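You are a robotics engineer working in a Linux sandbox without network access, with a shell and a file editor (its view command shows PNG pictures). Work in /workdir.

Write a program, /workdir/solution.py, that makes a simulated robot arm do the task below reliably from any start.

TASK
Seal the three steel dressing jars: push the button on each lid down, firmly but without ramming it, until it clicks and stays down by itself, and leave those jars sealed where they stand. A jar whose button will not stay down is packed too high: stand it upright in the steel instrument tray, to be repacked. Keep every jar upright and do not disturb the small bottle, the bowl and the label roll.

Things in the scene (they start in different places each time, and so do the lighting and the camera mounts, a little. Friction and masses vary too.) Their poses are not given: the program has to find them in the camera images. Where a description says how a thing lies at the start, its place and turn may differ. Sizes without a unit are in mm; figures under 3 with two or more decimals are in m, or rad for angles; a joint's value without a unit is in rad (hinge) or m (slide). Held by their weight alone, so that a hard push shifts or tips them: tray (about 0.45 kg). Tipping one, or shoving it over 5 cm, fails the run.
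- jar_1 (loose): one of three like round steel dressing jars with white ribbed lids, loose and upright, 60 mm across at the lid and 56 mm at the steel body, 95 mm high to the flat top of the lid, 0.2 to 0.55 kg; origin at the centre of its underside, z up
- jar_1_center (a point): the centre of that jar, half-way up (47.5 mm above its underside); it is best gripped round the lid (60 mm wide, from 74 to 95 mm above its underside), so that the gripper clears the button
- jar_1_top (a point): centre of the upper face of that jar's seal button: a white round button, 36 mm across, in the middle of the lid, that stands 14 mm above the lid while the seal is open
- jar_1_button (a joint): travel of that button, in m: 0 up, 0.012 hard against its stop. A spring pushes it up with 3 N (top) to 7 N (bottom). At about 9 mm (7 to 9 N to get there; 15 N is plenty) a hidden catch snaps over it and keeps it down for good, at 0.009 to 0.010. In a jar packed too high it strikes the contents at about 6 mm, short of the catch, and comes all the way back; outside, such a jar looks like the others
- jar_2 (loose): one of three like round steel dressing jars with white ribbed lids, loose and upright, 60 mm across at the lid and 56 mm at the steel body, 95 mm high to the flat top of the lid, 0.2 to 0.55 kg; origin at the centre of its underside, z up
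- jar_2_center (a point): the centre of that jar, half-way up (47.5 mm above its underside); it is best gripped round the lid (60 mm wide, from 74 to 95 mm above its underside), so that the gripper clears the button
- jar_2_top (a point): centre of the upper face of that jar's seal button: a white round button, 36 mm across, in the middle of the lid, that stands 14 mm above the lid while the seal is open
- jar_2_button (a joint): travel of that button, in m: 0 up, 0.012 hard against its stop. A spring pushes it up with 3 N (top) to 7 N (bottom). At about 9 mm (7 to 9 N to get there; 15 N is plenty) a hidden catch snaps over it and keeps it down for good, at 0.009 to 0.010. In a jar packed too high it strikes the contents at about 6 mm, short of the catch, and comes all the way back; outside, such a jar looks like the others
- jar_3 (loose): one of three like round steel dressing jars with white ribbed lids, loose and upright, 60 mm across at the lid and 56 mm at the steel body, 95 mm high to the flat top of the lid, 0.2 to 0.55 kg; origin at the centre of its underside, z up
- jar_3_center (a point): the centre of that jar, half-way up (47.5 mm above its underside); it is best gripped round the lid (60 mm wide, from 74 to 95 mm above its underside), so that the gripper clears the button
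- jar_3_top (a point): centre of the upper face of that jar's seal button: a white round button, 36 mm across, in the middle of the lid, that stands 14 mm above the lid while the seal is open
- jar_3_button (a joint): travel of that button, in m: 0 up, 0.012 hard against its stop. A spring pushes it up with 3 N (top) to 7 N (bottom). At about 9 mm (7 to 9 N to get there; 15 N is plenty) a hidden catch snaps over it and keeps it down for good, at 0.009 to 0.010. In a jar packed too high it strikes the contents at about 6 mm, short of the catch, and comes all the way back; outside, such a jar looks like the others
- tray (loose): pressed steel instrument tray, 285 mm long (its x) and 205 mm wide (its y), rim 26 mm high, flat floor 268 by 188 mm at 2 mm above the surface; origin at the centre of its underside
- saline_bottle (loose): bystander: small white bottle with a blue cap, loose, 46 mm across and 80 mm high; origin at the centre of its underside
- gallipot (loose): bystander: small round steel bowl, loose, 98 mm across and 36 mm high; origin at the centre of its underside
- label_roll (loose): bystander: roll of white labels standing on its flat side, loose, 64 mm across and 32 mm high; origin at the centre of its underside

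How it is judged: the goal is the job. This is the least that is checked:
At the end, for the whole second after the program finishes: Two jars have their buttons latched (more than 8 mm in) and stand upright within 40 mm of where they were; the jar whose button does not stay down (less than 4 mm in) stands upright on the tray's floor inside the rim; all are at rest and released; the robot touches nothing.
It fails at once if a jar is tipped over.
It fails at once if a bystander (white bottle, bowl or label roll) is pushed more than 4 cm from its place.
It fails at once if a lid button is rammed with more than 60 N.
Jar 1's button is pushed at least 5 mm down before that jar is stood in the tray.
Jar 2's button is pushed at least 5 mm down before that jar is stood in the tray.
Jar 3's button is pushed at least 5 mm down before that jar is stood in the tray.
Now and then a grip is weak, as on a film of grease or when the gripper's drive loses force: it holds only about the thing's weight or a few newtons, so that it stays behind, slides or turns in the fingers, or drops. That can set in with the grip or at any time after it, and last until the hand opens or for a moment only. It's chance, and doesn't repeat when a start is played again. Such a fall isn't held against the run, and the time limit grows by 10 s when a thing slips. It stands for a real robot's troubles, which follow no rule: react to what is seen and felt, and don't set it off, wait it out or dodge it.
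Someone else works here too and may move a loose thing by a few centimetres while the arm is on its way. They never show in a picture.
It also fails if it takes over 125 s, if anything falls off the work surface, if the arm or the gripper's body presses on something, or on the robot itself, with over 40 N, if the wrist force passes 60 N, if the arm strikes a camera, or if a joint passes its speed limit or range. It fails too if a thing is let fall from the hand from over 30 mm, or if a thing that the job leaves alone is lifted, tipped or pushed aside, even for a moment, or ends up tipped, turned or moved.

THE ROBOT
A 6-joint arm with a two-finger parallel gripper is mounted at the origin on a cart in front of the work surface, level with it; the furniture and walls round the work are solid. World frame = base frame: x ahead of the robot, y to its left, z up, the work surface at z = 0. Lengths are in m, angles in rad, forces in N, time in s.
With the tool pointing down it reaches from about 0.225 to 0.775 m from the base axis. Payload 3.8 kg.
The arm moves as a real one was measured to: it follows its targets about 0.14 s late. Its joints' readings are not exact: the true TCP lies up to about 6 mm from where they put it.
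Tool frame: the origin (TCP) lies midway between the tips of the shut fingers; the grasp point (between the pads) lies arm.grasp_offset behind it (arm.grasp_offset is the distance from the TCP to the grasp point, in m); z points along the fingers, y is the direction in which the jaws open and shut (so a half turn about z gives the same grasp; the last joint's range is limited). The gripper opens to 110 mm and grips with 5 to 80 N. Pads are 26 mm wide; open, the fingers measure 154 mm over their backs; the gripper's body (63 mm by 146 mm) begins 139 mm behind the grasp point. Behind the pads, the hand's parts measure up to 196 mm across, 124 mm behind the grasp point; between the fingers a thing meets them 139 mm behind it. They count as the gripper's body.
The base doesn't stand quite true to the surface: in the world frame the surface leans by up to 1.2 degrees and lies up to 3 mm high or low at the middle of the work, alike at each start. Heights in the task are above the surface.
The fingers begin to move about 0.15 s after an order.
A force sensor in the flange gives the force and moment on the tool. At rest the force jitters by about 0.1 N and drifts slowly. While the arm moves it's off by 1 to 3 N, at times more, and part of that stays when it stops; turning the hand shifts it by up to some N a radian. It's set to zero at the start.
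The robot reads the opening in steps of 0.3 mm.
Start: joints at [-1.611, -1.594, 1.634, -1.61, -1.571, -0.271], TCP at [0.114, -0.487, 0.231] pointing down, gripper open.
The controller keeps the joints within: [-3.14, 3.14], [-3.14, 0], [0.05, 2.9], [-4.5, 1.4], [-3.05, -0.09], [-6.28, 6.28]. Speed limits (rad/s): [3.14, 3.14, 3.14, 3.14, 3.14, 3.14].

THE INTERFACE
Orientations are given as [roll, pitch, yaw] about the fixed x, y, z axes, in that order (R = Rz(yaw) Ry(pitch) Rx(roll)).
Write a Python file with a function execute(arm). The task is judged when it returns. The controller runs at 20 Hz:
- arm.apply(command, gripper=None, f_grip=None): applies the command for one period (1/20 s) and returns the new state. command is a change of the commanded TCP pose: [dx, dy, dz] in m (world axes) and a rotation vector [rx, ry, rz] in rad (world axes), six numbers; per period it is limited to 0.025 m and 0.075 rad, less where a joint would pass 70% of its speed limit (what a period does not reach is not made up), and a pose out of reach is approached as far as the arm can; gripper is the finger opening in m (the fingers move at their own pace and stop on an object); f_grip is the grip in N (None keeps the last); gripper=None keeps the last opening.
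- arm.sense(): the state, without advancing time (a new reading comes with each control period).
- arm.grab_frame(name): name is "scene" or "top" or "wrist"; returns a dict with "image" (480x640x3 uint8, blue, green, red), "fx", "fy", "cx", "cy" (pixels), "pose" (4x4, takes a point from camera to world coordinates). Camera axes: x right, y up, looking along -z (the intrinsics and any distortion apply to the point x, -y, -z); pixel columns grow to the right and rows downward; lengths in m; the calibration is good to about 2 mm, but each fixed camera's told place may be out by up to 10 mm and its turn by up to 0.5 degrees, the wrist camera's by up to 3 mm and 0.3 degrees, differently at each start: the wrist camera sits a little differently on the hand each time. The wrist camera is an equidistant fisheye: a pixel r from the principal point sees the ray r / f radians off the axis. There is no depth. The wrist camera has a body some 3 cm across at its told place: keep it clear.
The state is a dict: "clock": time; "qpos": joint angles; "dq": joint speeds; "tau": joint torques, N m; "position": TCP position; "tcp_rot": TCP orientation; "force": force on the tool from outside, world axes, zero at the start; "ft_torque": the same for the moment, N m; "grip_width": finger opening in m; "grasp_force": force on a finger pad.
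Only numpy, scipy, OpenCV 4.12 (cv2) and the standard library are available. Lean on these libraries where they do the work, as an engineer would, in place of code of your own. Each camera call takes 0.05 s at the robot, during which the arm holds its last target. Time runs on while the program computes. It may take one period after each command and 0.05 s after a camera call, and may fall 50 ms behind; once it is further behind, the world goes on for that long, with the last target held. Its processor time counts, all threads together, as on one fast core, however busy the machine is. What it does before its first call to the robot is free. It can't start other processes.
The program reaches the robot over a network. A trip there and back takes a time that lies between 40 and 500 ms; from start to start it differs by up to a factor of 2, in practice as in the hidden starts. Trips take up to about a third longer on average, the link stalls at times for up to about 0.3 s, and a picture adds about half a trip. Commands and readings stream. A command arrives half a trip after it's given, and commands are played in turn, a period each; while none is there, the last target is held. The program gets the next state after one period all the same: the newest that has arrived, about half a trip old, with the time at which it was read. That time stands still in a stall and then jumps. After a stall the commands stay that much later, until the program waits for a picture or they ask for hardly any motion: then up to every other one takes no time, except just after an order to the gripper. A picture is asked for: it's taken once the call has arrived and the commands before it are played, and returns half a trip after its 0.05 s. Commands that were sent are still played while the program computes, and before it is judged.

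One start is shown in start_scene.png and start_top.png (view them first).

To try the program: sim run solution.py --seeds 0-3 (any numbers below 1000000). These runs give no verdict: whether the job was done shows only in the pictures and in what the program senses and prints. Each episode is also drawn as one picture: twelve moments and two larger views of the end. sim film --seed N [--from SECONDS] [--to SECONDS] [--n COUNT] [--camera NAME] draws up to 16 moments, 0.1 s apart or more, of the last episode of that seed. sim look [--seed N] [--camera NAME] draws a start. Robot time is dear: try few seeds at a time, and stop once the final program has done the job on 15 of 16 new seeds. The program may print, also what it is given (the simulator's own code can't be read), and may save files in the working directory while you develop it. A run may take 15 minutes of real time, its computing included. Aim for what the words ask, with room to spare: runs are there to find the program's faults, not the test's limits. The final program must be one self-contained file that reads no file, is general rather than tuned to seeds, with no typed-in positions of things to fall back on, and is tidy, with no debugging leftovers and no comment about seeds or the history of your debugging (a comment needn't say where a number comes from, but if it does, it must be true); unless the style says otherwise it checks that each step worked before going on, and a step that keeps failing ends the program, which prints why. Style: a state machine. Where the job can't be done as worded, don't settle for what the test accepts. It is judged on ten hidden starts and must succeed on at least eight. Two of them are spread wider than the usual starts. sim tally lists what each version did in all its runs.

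View /workdir/start_scene.png

View /workdir/start_top.png

```bash
cd /workdir; ls -la; sim --help; sim run --help; sim look --help; sim film --help; nproc; python3 -c "import cv2, scipy; print(cv2.__version__, scipy.__version__)"
```

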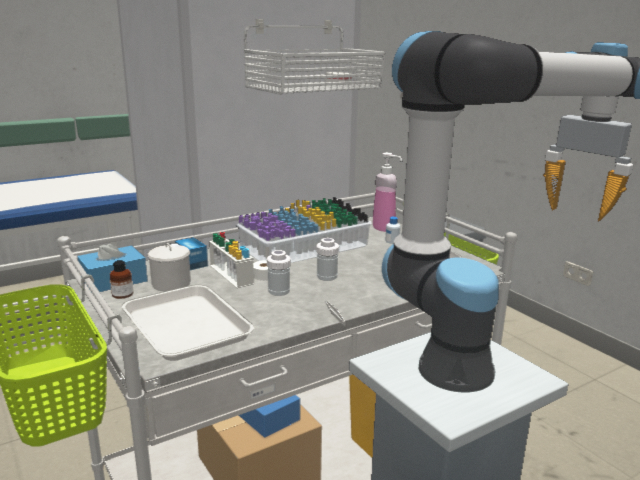

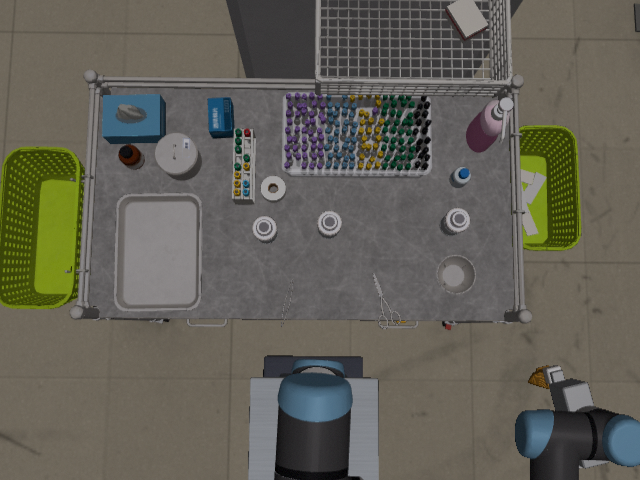

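```text
total 864
drwxr-xr-x  3 agent agent   4096 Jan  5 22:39 .
drwxr-xr-x 23 root  root    4096 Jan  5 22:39 ..
drwxr-xr-x  2 agent agent   4096 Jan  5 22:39 pics
-rw-r--r--  1 agent agent 450579 Jan  1  1970 start_scene.png
-rw-r--r--  1 agent agent 416477 Jan  1  1970 start_top.png
usage: sim [-h] {run,look,film,tally} ...

positional arguments:
  {run,look,film,tally}

options:
  -h, --help            show this help message and exit
usage: sim run [-h] [--seeds SEEDS] [--film] program

positional arguments:
  program

options:
  -h, --help     show this help message and exit
  --seeds SEEDS
  --film
usage: sim look [-h] [--seed SEED] [--camera CAMERA]

options:
  -h, --help       show this help message and exit
  --seed SEED
  --camera CAMERA
usage: sim film [-h] [--seed SEED] [--from START] [--to STOP] [--n N]
                [--camera CAMERA]

options:
  -h, --help       show this help message and exit
  --seed SEED
  --from START
  --to STOP
  --n N
  --camera CAMERA
4
4.12.0 1.16.1
```

```bash
cd /workdir; for s in 1 2 3 4 5 6; do sim look --seed $s --camera top; done; sim look --seed 1 --camera wrist; sim look --seed 1; ls pics; sim tally
```

```text
picture: /workdir/pics/look_1.png
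picture: /workdir/pics/look_2.png
picture: /workdir/pics/look_3.png
picture: /workdir/pics/look_4.png
picture: /workdir/pics/look_5.png
picture: /workdir/pics/look_6.png
picture: /workdir/pics/look_7.png
picture: /workdir/pics/look_8.png
look_1.png
look_2.png
look_3.png
look_4.png
look_5.png
look_6.png
look_7.png
look_8.png
no runs yet
```

```bash
cd /workdir; python3 -c "
import cv2,numpy as np
I=[cv2.imread(f'pics/look_{i}.png') for i in range(1,9)]
print([i.shape for i in I])
I=[cv2.resize(i,(640,480)) for i in I]
cv2.imwrite('m1.png',np.vstack([np.hstack(I[0:3]),np.hstack(I[3:6])]))
cv2.imwrite('m2.png',np.hstack(I[6:8]))"
```

View /workdir/m1.png

View /workdir/m2.png

```text
[(480, 640, 3), (480, 640, 3), (480, 640, 3), (480, 640, 3), (480, 640, 3), (480, 640, 3), (480, 640, 3), (480, 640, 3)]
```

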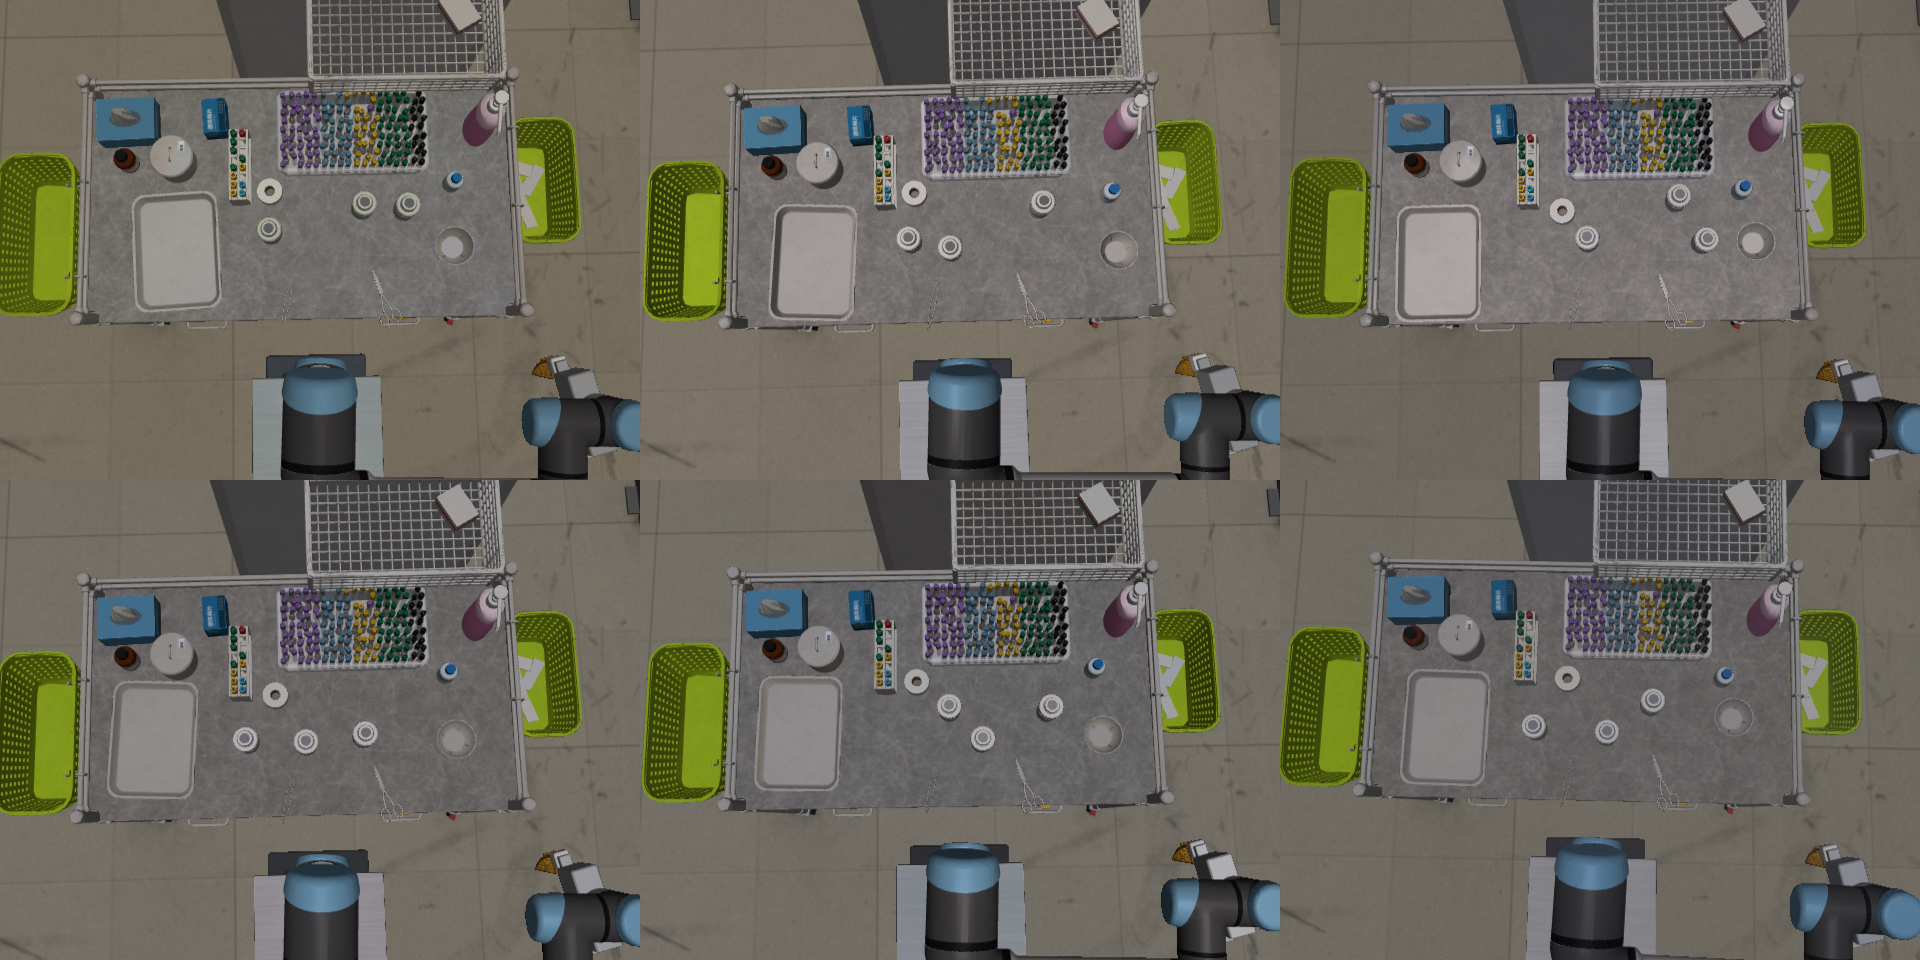

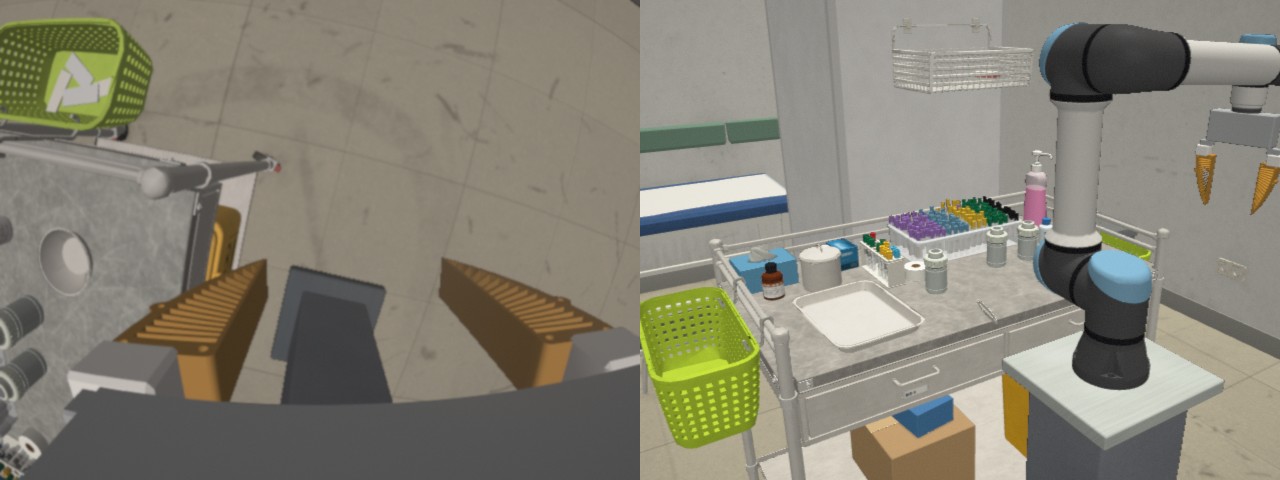

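```bash
cd /workdir; mkdir -p d; cat > p0.py <<'E'
import numpy as np, pickle, time
def execute(arm):
    np.set_printoptions(precision=4,suppress=True)
    s=arm.sense(); print(s, arm.grasp_offset, [a for a in dir(arm) if a[0]!='_'])
    F={}
    for n in ("top","scene","wrist"):
        f=arm.grab_frame(n); F[n]=f
        print(n,{k:v for k,v in f.items() if k!='image'}, arm.sense()['clock'])
    pickle.dump((s,F),open('d/p0_%d.pkl'%(time.time()*1000%1e8),'wb'))
E
sim run p0.py --seeds 1; ls d
```

```text
seed 1: ran (2.54 s)
  peaks (forces smoothed over 0.04 s; joint_speed as a share of its limit): {'wrist_N': 0.02, 'joint_speed': 0.0}
  printed:
    {'clock': 0.0, 'qpos': array([-1.6113, -1.5943,  1.6338, -1.6103, -1.5708, -0.2713]), 'dq': array([-0.0005,  0.0006, -0.0033,  0.0002,  0.0036,  0.0034]), 'tau': array([  0.1421, -23.9729, -24.4901,  -2.7746,   0.0085,   0.0133]), 'position': array([ 0.1144, -0.4867,  0.2311]), 'tcp_rot': array([-3.1416,  0.    ,  1.8016]), 'force': array([0., 0., 0.]), 'ft_torque': array([0.0046, 0.0031, 0.0017]), 'grasp_force': 0.0, 'grip_width': 0.11059999999999999} 0.0189 ['PlanningError', 'apply', 'grab_frame', 'grasp_offset', 'sense']
    top {'fx': 652.1135332068701, 'fy': 652.1135332068701, 'cx': 318.422639048576, 'cy': 238.70162939996143, 'pose': array([[-0.019 ,  0.9917, -0.1271,  0.2772],
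           [-0.9998, -0.0176,  0.0122,  0.0219],
           [ 0.0099,  0.1273,  0.9918,  1.6401],
           [ 0.    ,  0.    ,  0.    ,  1.    ]])} 0.275
    scene {'fx': 599.5285597413208, 'fy': 599.5285597413208, 'cx': 325.2701614038938, 'cy': 250.54424761862703, 'pose': array([[-0.5355,  0.3017, -0.7888, -0.715 ],
           [-0.8445, -0.1905,  0.5005,  0.8007],
           [ 0.0007,  0.9342,  0.3568,  0.6403],
           [ 0.    ,  0.    ,  0.    ,  1.    ]])} 0.7083
    wrist {'fx': 371.64829954431775, 'fy': 371.64829954431775, 'cx': 320.0298889528198, 'cy': 241.93935128419233, 'pose': array([[-0.9735,  0.2238,  0.0466,  0.1537],
           [-0.2286, -0.9524, -0.2017, -0.5466],
           [-0.0008, -0.207 ,  0.9783,  0.4521],
           [ 0.    ,  0.    ,  0.    ,  1.    ]])} 1.125
1 run
p0_14151596.pkl
```

```bash
cd /workdir; cat > v0.py <<'E'
import pickle,glob,cv2,numpy as np
s,F=pickle.load(open(glob.glob('d/p0_*')[0],'rb'))
f=F['top']
def bp(f,u,v,z):
    d=f['pose'][:3,:3]@np.array([(u-f['cx'])/f['fx'],-(v-f['cy'])/f['fy'],-1]);o=f['pose'][:3,3]
    return o+d*(z-o[2])/d[2]
for n,(u,v,z) in dict(j1=(269,229,.1),j2=(364,203,.1),j3=(408,204,.1),tray=(177,250,0),edge=(300,319,0),bowl=(454,245,.03),roll=(269,190,.03),rack=(350,172,.05),rack2=(240,202,.05),post=(524,310,.12),post2=(78,318,.12),basket=(400,80,.45)).items(): print(n,bp(f,u,v,z).round(3))
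cv2.imwrite('m1.png',cv2.resize(f['image'][130:340,100:500],None,fx=4,fy=4,interpolation=cv2.INTER_CUBIC))
E
python3 v0.py
```

View /workdir/m1.png

```text
j1 [0.5  0.12 0.1 ]
j2 [ 0.559 -0.108  0.1  ]
j3 [ 0.555 -0.214  0.1  ]
tray [0.465 0.359 0.   ]
edge [0.286 0.051 0.   ]
bowl [ 0.462 -0.335  0.03 ]
roll [0.609 0.124 0.03 ]
rack [ 0.647 -0.08   0.05 ]
rack2 [0.576 0.195 0.05 ]
post [ 0.296 -0.472  0.12 ]
post2 [0.298 0.561 0.12 ]
basket [ 0.731 -0.154  0.45 ]
```

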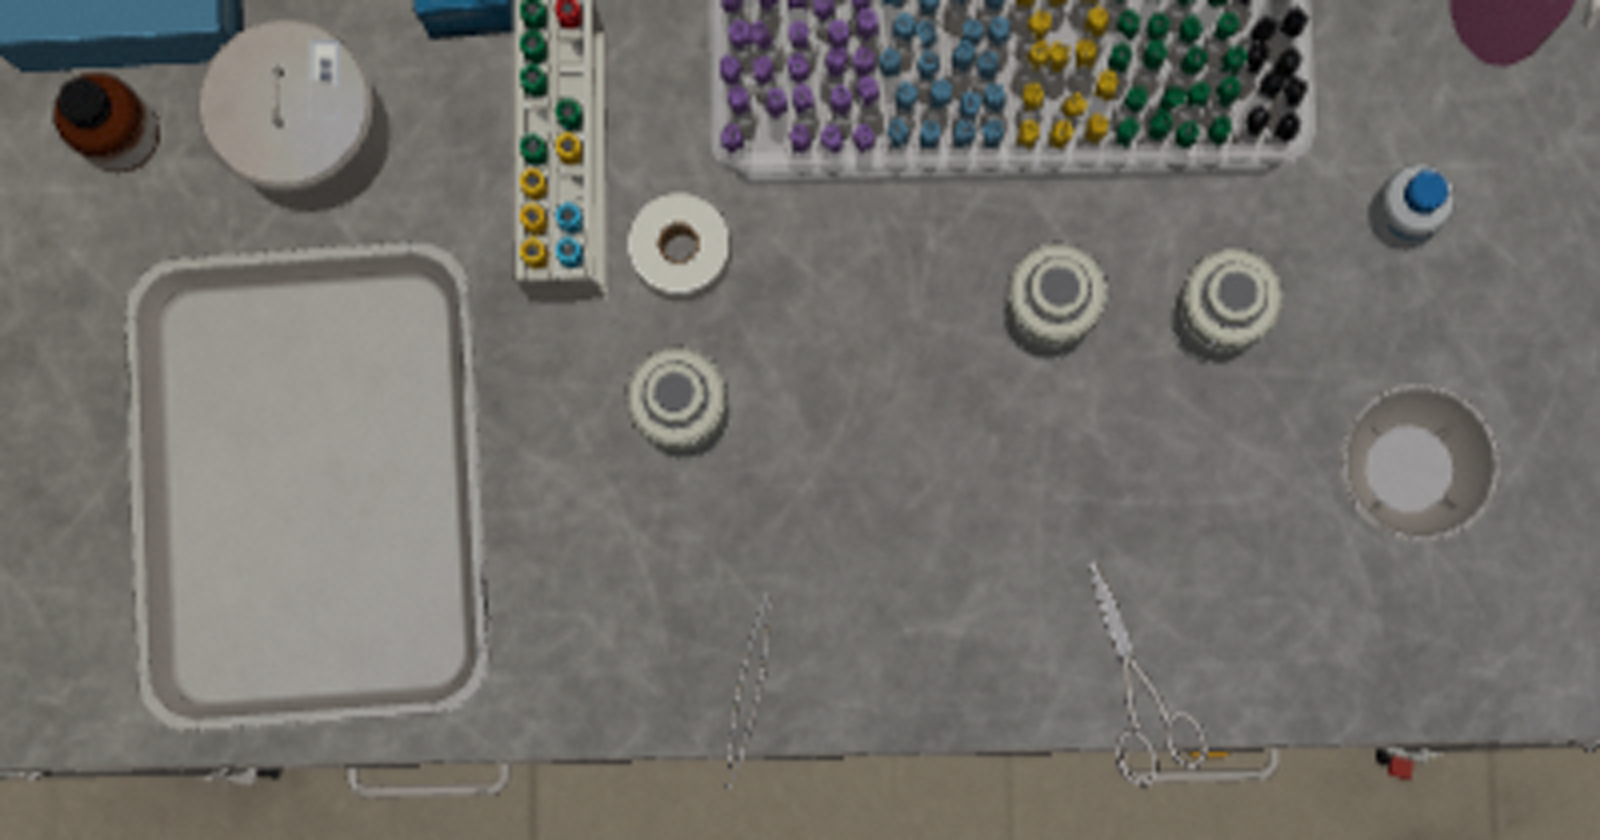

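```bash
cd /workdir; cat > p1.py <<'E'
import numpy as np, pickle, cv2
from scipy.spatial.transform import Rotation as Ro
def project(f,P):
    q=(P-f['pose'][:3,3])@f['pose'][:3,:3]*[1,-1,-1]
    if f['fish']:
        r=np.hypot(q[...,0],q[...,1])+1e-12; k=np.arctan2(r,q[...,2])/r
    else: k=1/q[...,2]
    return np.stack([f['cx']+f['fx']*k*q[...,0],f['cy']+f['fy']*k*q[...,1]],-1)
def find(f,c,half,res=.001):
    a=np.arange(-half,half,res);X,Y=np.meshgrid(c[0]+a,c[1]+a,indexing='ij')
    uv=project(f,np.stack([X,Y,0*X+.109],-1)).astype('f4')
    g=cv2.remap(cv2.cvtColor(f['image'],cv2.COLOR_BGR2GRAY),uv,None,cv2.INTER_LINEAR).astype('f4')
    b=np.arange(-17,18);r=np.hypot(*np.meshgrid(b,b));k=((r>13)&(r<17))/((r>13)&(r<17)).sum()-(r<11.5)/(r<11.5).sum()
    s=cv2.filter2D(g,-1,k);i=np.unravel_index(s.argmax(),s.shape);return np.array([X[i],Y[i]])
def execute(arm):
    np.set_printoptions(precision=4,suppress=True)
    s=arm.sense(); C=dict(p=s['position'].copy(),yaw=s['tcp_rot'][2]);L=[];F=[]
    def step(d,dy=0,**k):
        s=arm.apply([*d,0,0,dy],**k);C['p']=C['p']+d;C['yaw']+=dy;L.append((C['p'].copy(),s));return s
    def move(p,yaw,v=.25,**k):
        d=np.array(p)-C['p'];dy=yaw-C['yaw'];n=int(max(np.linalg.norm(d)/v,abs(dy)/.8,.4)*20)+1
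        u=(1-np.cos(np.linspace(0,np.pi,n+1)))/2
        for w in np.diff(u): step(d*w,dy*w,**k)
    def wait(n,**k):
        for _ in range(n): s=step(np.zeros(3),**k)
        return s
    def grab(n='wrist'):
        wait(6);t=arm.sense()['clock'];f=arm.grab_frame(n);f['fish']=n=='wrist';f['s']=arm.sense();f['cmd']=C['p'].copy();F.append(f);print(t,f['s']['clock'],C['p'],f['s']['position'],f['s']['tcp_rot'],f['s']['force']);return f
    move([.33,-.3,.24],2.5,gripper=0.,f_grip=40);move([.47,.12,.22],np.pi)
    c=find(grab(),[.5,.12],.05);print(c)
    for o in ([-.03,0,.16],[0,0,.14],[-.06,0,.13],[0,.08,.13]):
        move(np.r_[c,0]+o,np.pi);print(find(grab(),c,.04))
    move([c[0]-.03,c[1],.14],np.pi);c=find(grab(),c,.04);print(c)
    move([*c,.125],np.pi);f0=wait(15)['force'][2];i0=len(L)
    while C['p'][2]>.085:
        s=step(np.array([0,0,-.00025]))
        if s['force'][2]-f0>13:break
    wait(15);grab()
    while C['p'][2]<.125: step(np.array([0,0,.0005]))
    wait(10)
    for p,s in L[i0::2]: print('%.2f cmd %.1f z %.2f'%(s['clock'],p[2]*1e3,s['position'][2]*1e3),s['force'].round(1),s['grip_width'])
    for o in ([0,0,.14],[-.03,0,.14],[-.06,0,.13],[0,.08,.13]):
        move(np.r_[c,0]+o,np.pi);print(find(grab(),c,.04))
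    move([.42,.33,.22],np.pi);grab();grab('top');grab('scene')
    pickle.dump((L,F),open('d/p1.pkl','wb'))
E
sim run p1.py --seeds 1; python3 -c "
import pickle,cv2,numpy as np
L,F=pickle.load(open('d/p1.pkl','rb'));I=[f['image'] for f in F];I+=[I[0]*0]*(15-len(I))
cv2.imwrite('m1.png',np.vstack([np.hstack(I[i:i+3]) for i in range(0,9,3)]))
cv2.imwrite('m2.png',np.vstack([np.hstack(I[i:i+3]) for i in range(9,15,3)]))"
```

View /workdir/m1.png

View /workdir/m2.png

```text
seed 1: ran (30.43 s)
  peaks (forces smoothed over 0.04 s; joint_speed as a share of its limit): {'wrist_N': 31.92, 'joint_speed': 0.3}
  printed:
    3.1083 3.575 [0.47 0.12 0.22] [0.47 0.12 0.22] [-3.1416 -0.     -3.1416] [1.3004 4.0485 0.0709]
    [0.51  0.111]
    4.325 4.7583 [0.48  0.111 0.16 ] [0.48  0.111 0.16 ] [-3.1416 -0.     -3.1416] [1.4192 4.4454 0.3249]
    [0.51  0.111]
    5.5 5.9083 [0.51  0.111 0.14 ] [0.51  0.111 0.14 ] [-3.1416 -0.     -3.1416] [0.6577 4.6245 0.1275]
    [0.509 0.112]
    6.6667 7.125 [0.45  0.111 0.13 ] [0.45  0.111 0.13 ] [-3.1416  0.     -3.1416] [2.0044 4.7525 0.4013]
    [0.51  0.111]
    7.85 8.3 [0.51  0.191 0.13 ] [0.51  0.191 0.13 ] [-3.1416 -0.     -3.1416] [0.9502 4.3359 0.3034]
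    [0.509 0.111]
    9.05 9.4583 [0.48  0.111 0.14 ] [0.48  0.111 0.14 ] [-3.1416  0.      3.1416] [ 1.509   5.1074 -0.5615]
    [0.51  0.111]
    17.5083 17.9667 [0.51  0.111 0.096] [0.5111 0.111  0.0981] [-3.1413  0.0046 -3.1414] [-6.652   4.7526 31.6192]
    10.73 cmd 124.8 z 125.01 [1.  4.7 0.4] 0.000316
    10.83 cmd 124.3 z 125.00 [ 1.1  4.4 -0. ] 0.000316
    10.93 cmd 123.8 z 125.00 [0.8 4.4 0.2] 0.000316
    11.02 cmd 123.3 z 124.98 [1.  4.8 0.5] 0.000316
    11.13 cmd 122.8 z 124.65 [1.  4.8 0.6] 0.000316
    11.21 cmd 122.3 z 124.31 [1.  4.5 0.6] 0.000316
    11.33 cmd 121.8 z 123.71 [1.  4.8 0.3] 0.000316
    11.43 cmd 121.3 z 123.20 [0.7 4.6 0.2] 0.000316
    11.53 cmd 120.8 z 122.71 [1.4 4.1 0.4] 0.000316
    11.63 cmd 120.3 z 122.21 [1.1 4.6 0.5] 0.000316
    11.72 cmd 119.8 z 121.74 [1.1 4.2 0.4] 0.000316
    11.83 cmd 119.3 z 121.20 [1.1 4.4 0.4] 0.000316
    11.93 cmd 118.8 z 120.71 [1.4 4.2 0.5] 0.000316
    12.03 cmd 118.3 z 120.25 [1.6 4.1 0.3] 0.000316
    12.13 cmd 117.8 z 119.71 [1.  4.3 0.3] 0.000316
    12.22 cmd 117.3 z 119.29 [1.6 4.6 0.6] 0.000316
    12.32 cmd 116.8 z 118.75 [1.6 4.5 0.5] 0.000316
    12.43 cmd 116.3 z 118.25 [1.1 4.4 0.8] 0.000316
    12.53 cmd 115.8 z 117.71 [1.  4.5 0.6] 0.000316
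    12.62 cmd 115.3 z 117.24 [1.2 4.8 0.8] 0.000316
    12.73 cmd 114.8 z 116.70 [1.  4.5 1.1] 0.000316
    12.82 cmd 114.3 z 116.24 [0.9 5.  0.7] 0.000316
    12.93 cmd 113.8 z 115.75 [1.4 4.5 0.8] 0.000316
    13.03 cmd 113.3 z 115.25 [0.9 4.7 0.8] 0.000316
    13.13 cmd 112.8 z 114.71 [1.2 4.5 1.1] 0.000316
    13.23 cmd 112.3 z 114.21 [1.3 4.5 0.7] 0.000316
    13.32 cmd 111.8 z 113.75 [1.6 4.9 0.4] 0.000316
    13.43 cmd 111.3 z 113.23 [1.3 4.8 0.7] 0.000316
    13.53 cmd 110.8 z 112.74 [1.3 4.8 0.9] 0.000316
    13.63 cmd 110.3 z 112.25 [1.2 4.3 0.3] 0.000316
    13.73 cmd 109.8 z 111.81 [0.8 4.8 2.6] 0.000316
    13.83 cmd 109.3 z 111.43 [0.9 4.5 3.1] 0.000316
    13.93 cmd 108.8 z 110.95 [0.4 4.9 3.4] 0.000316
    14.03 cmd 108.3 z 110.47 [0.5 5.  3.4] 0.000316
    14.12 cmd 107.8 z 110.06 [0.5 4.5 3.7] 0.000316
    14.23 cmd 107.3 z 109.49 [0.5 4.7 4.2] 0.000316
    14.33 cmd 106.8 z 109.00 [0.2 4.2 4.2] 0.000316
    14.43 cmd 106.3 z 108.53 [-0.   4.7  4.5] 0.000316
    14.53 cmd 105.8 z 108.14 [-0.6  4.8  6. ] 0.000316
    14.63 cmd 105.3 z 107.67 [-0.2  4.2  6.7] 0.000316
    14.73 cmd 104.8 z 107.21 [-0.8  4.8  7.4] 0.000316
    14.82 cmd 104.3 z 106.81 [-0.7  4.2  7.6] 0.000316
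    14.93 cmd 103.8 z 106.27 [-1.1  4.8  8.3] 0.000316
    15.03 cmd 103.3 z 105.79 [-0.8  4.2  8.5] 0.000316
    15.13 cmd 102.8 z 105.26 [-0.7  4.2  7.8] 0.000316
    15.23 cmd 102.3 z 104.72 [-0.8  4.4  7.1] 0.000316
    15.33 cmd 101.8 z 104.14 [-0.1  4.2  4.8] 0.000316
    15.43 cmd 101.3 z 103.58 [0.2 4.1 5.3] 0.000316
    15.52 cmd 100.8 z 103.12 [0.7 4.4 3.1] 0.000316
    15.63 cmd 100.3 z 102.39 [0.8 4.  2.4] 0.000316
    15.73 cmd 99.8 z 102.00 [0.3 4.5 4.6] 0.000316
    15.83 cmd 99.3 z 101.69 [-0.3  4.3  6.2] 0.000316
    15.93 cmd 98.8 z 101.32 [-0.8  4.4  6.8] 0.000316
    16.03 cmd 98.3 z 100.85 [-1.3  4.   6.8] 0.000316
    16.13 cmd 97.8 z 100.37 [-1.   4.2  7. ] 0.000316
    16.23 cmd 97.3 z 99.88 [-0.8  4.2  7.4] 0.000316
    16.33 cmd 96.8 z 99.39 [-0.6  4.2  8. ] 0.000316
    16.43 cmd 96.3 z 99.09 [-1.9  4.2 12.6] 0.000316
    16.51 cmd 96.0 z 98.90 [-2.8  4.  15.3] 0.000316
    16.62 cmd 96.0 z 98.64 [-3.9  4.4 20.3] 0.000316
    16.73 cmd 96.0 z 98.41 [-5.   4.4 25.1] 0.000316
    16.83 cmd 96.0 z 98.20 [-6.2  4.5 28.7] 0.000316
    16.92 cmd 96.0 z 98.13 [-6.6  4.5 31.1] 0.000316
    17.03 cmd 96.0 z 98.11 [-6.6  4.3 31.5] 0.000316
    17.13 cmd 96.0 z 98.11 [-7.1  4.5 31.6] 0.000316
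    17.23 cmd 96.0 z 98.11 [-6.8  4.4 31.8] 0.000316
    17.32 cmd 96.0 z 98.11 [-7.1  4.7 31.4] 0.000316
    17.43 cmd 96.0 z 98.12 [-6.9  4.7 31.7] 0.000316
    17.51 cmd 96.0 z 98.11 [-6.9  4.7 31.1] 0.000316
    18.07 cmd 97.0 z 98.11 [-6.9  4.7 31.7] 0.000316
    18.16 cmd 98.0 z 98.12 [-6.9  4.3 31.4] 0.000316
    18.26 cmd 99.0 z 98.12 [-6.5  4.6 31.1] 0.000316
    18.36 cmd 100.0 z 98.34 [-5.8  4.7 26.5] 0.000316
    18.46 cmd 101.0 z 98.71 [-4.2  4.1 19.6] 0.000316
    18.57 cmd 102.0 z 99.19 [-2.3  4.2 11.2] 0.000316
    18.67 cmd 103.0 z 99.72 [-0.4  3.9  6.3] 0.000316
    18.77 cmd 104.0 z 100.59 [-0.2  4.7  6.3] 0.000316
    18.87 cmd 105.0 z 101.51 [-0.1  4.   6.1] 0.000316
    18.96 cmd 106.0 z 102.31 [0.9 3.9 2. ] 0.000316
    19.05 cmd 107.0 z 103.01 [ 1.4  4.7 -0.5] 0.000316
    19.17 cmd 108.0 z 104.10 [ 1.   4.  -0.2] 0.000316
    19.26 cmd 109.0 z 105.01 [ 1.5  3.9 -0.5] 0.000316
    19.37 cmd 110.0 z 106.09 [ 1.5  4.1 -0.5] 0.000316
    19.47 cmd 111.0 z 107.10 [ 1.2  4.1 -0.4] 0.000316
    19.57 cmd 112.0 z 108.10 [ 1.3  4.4 -0.4] 0.000316
    19.66 cmd 113.0 z 109.01 [ 0.6  4.3 -0.1] 0.000316
    19.76 cmd 114.0 z 110.02 [ 1.3  4.4 -0.5] 0.000316
    19.87 cmd 115.0 z 111.09 [ 1.4  4.4 -0.7] 0.000316
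    19.97 cmd 116.0 z 112.08 [ 1.4  4.9 -0.4] 0.000316
    20.07 cmd 117.0 z 113.09 [ 0.5  4.3 -0.2] 0.000316
    20.17 cmd 118.0 z 114.07 [ 1.1  4.8 -0.7] 0.000316
    20.27 cmd 119.0 z 115.03 [ 1.5  5.  -0.8] 0.000316
    20.37 cmd 120.0 z 116.01 [ 1.3  4.4 -0.5] 0.000316
    20.46 cmd 121.0 z 116.93 [ 1.6  4.6 -0.9] 0.000316
    20.57 cmd 122.0 z 118.01 [ 1.4  4.2 -0.5] 0.000316
    20.67 cmd 123.0 z 119.01 [ 1.3  4.4 -0.5] 0.000316
    20.75 cmd 124.0 z 119.85 [ 1.1  4.2 -0.5] 0.000316
    20.86 cmd 125.0 z 120.93 [ 1.1  4.  -0.8] 0.000316
    20.97 cmd 125.0 z 122.00 [ 1.5  4.6 -0.5] 0.000316
    21.06 cmd 125.0 z 122.93 [ 1.1  4.4 -0.2] 0.000316
    21.14 cmd 125.0 z 123.76 [ 1.2  4.3 -0.8] 0.000316
    21.27 cmd 125.0 z 124.74 [ 1.8  4.5 -0.7] 0.000316
    21.36 cmd 125.0 z 124.94 [ 1.4  4.8 -0.8] 0.000316
    22.1 22.55 [0.51  0.111 0.14 ] [0.51  0.111 0.14 ] [-3.1416  0.     -3.1416] [ 1.2253  4.5515 -0.2515]
    [0.511 0.112]
    23.275 23.725 [0.48  0.111 0.14 ] [0.48  0.111 0.14 ] [-3.1416  0.     -3.1416] [ 1.7052  4.8194 -0.1597]
    [0.512 0.112]
    24.475 24.8833 [0.45  0.111 0.13 ] [0.45  0.111 0.13 ] [-3.1416  0.     -3.1416] [1.8169 4.5059 0.3431]
    [0.511 0.112]
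    25.6417 26.0417 [0.51  0.191 0.13 ] [0.51  0.191 0.13 ] [-3.1416 -0.     -3.1416] [1.1148 4.0891 0.0693]
    [0.512 0.115]
    27.1583 27.5667 [0.42 0.33 0.22] [0.42 0.33 0.22] [ 3.1416  0.     -3.1415] [ 1.0981  4.3023 -0.3858]
    27.8583 28.2917 [0.42 0.33 0.22] [0.42 0.33 0.22] [-3.1416 -0.      3.1416] [ 1.6672  4.0538 -0.0282]
    28.575 29.0167 [0.42 0.33 0.22] [0.42 0.33 0.22] [-3.1416  0.      3.1416] [ 1.54    4.2695 -0.3144]
seed 1 drawn, picture: /workdir/pics/film_2_1.png
1 run
```

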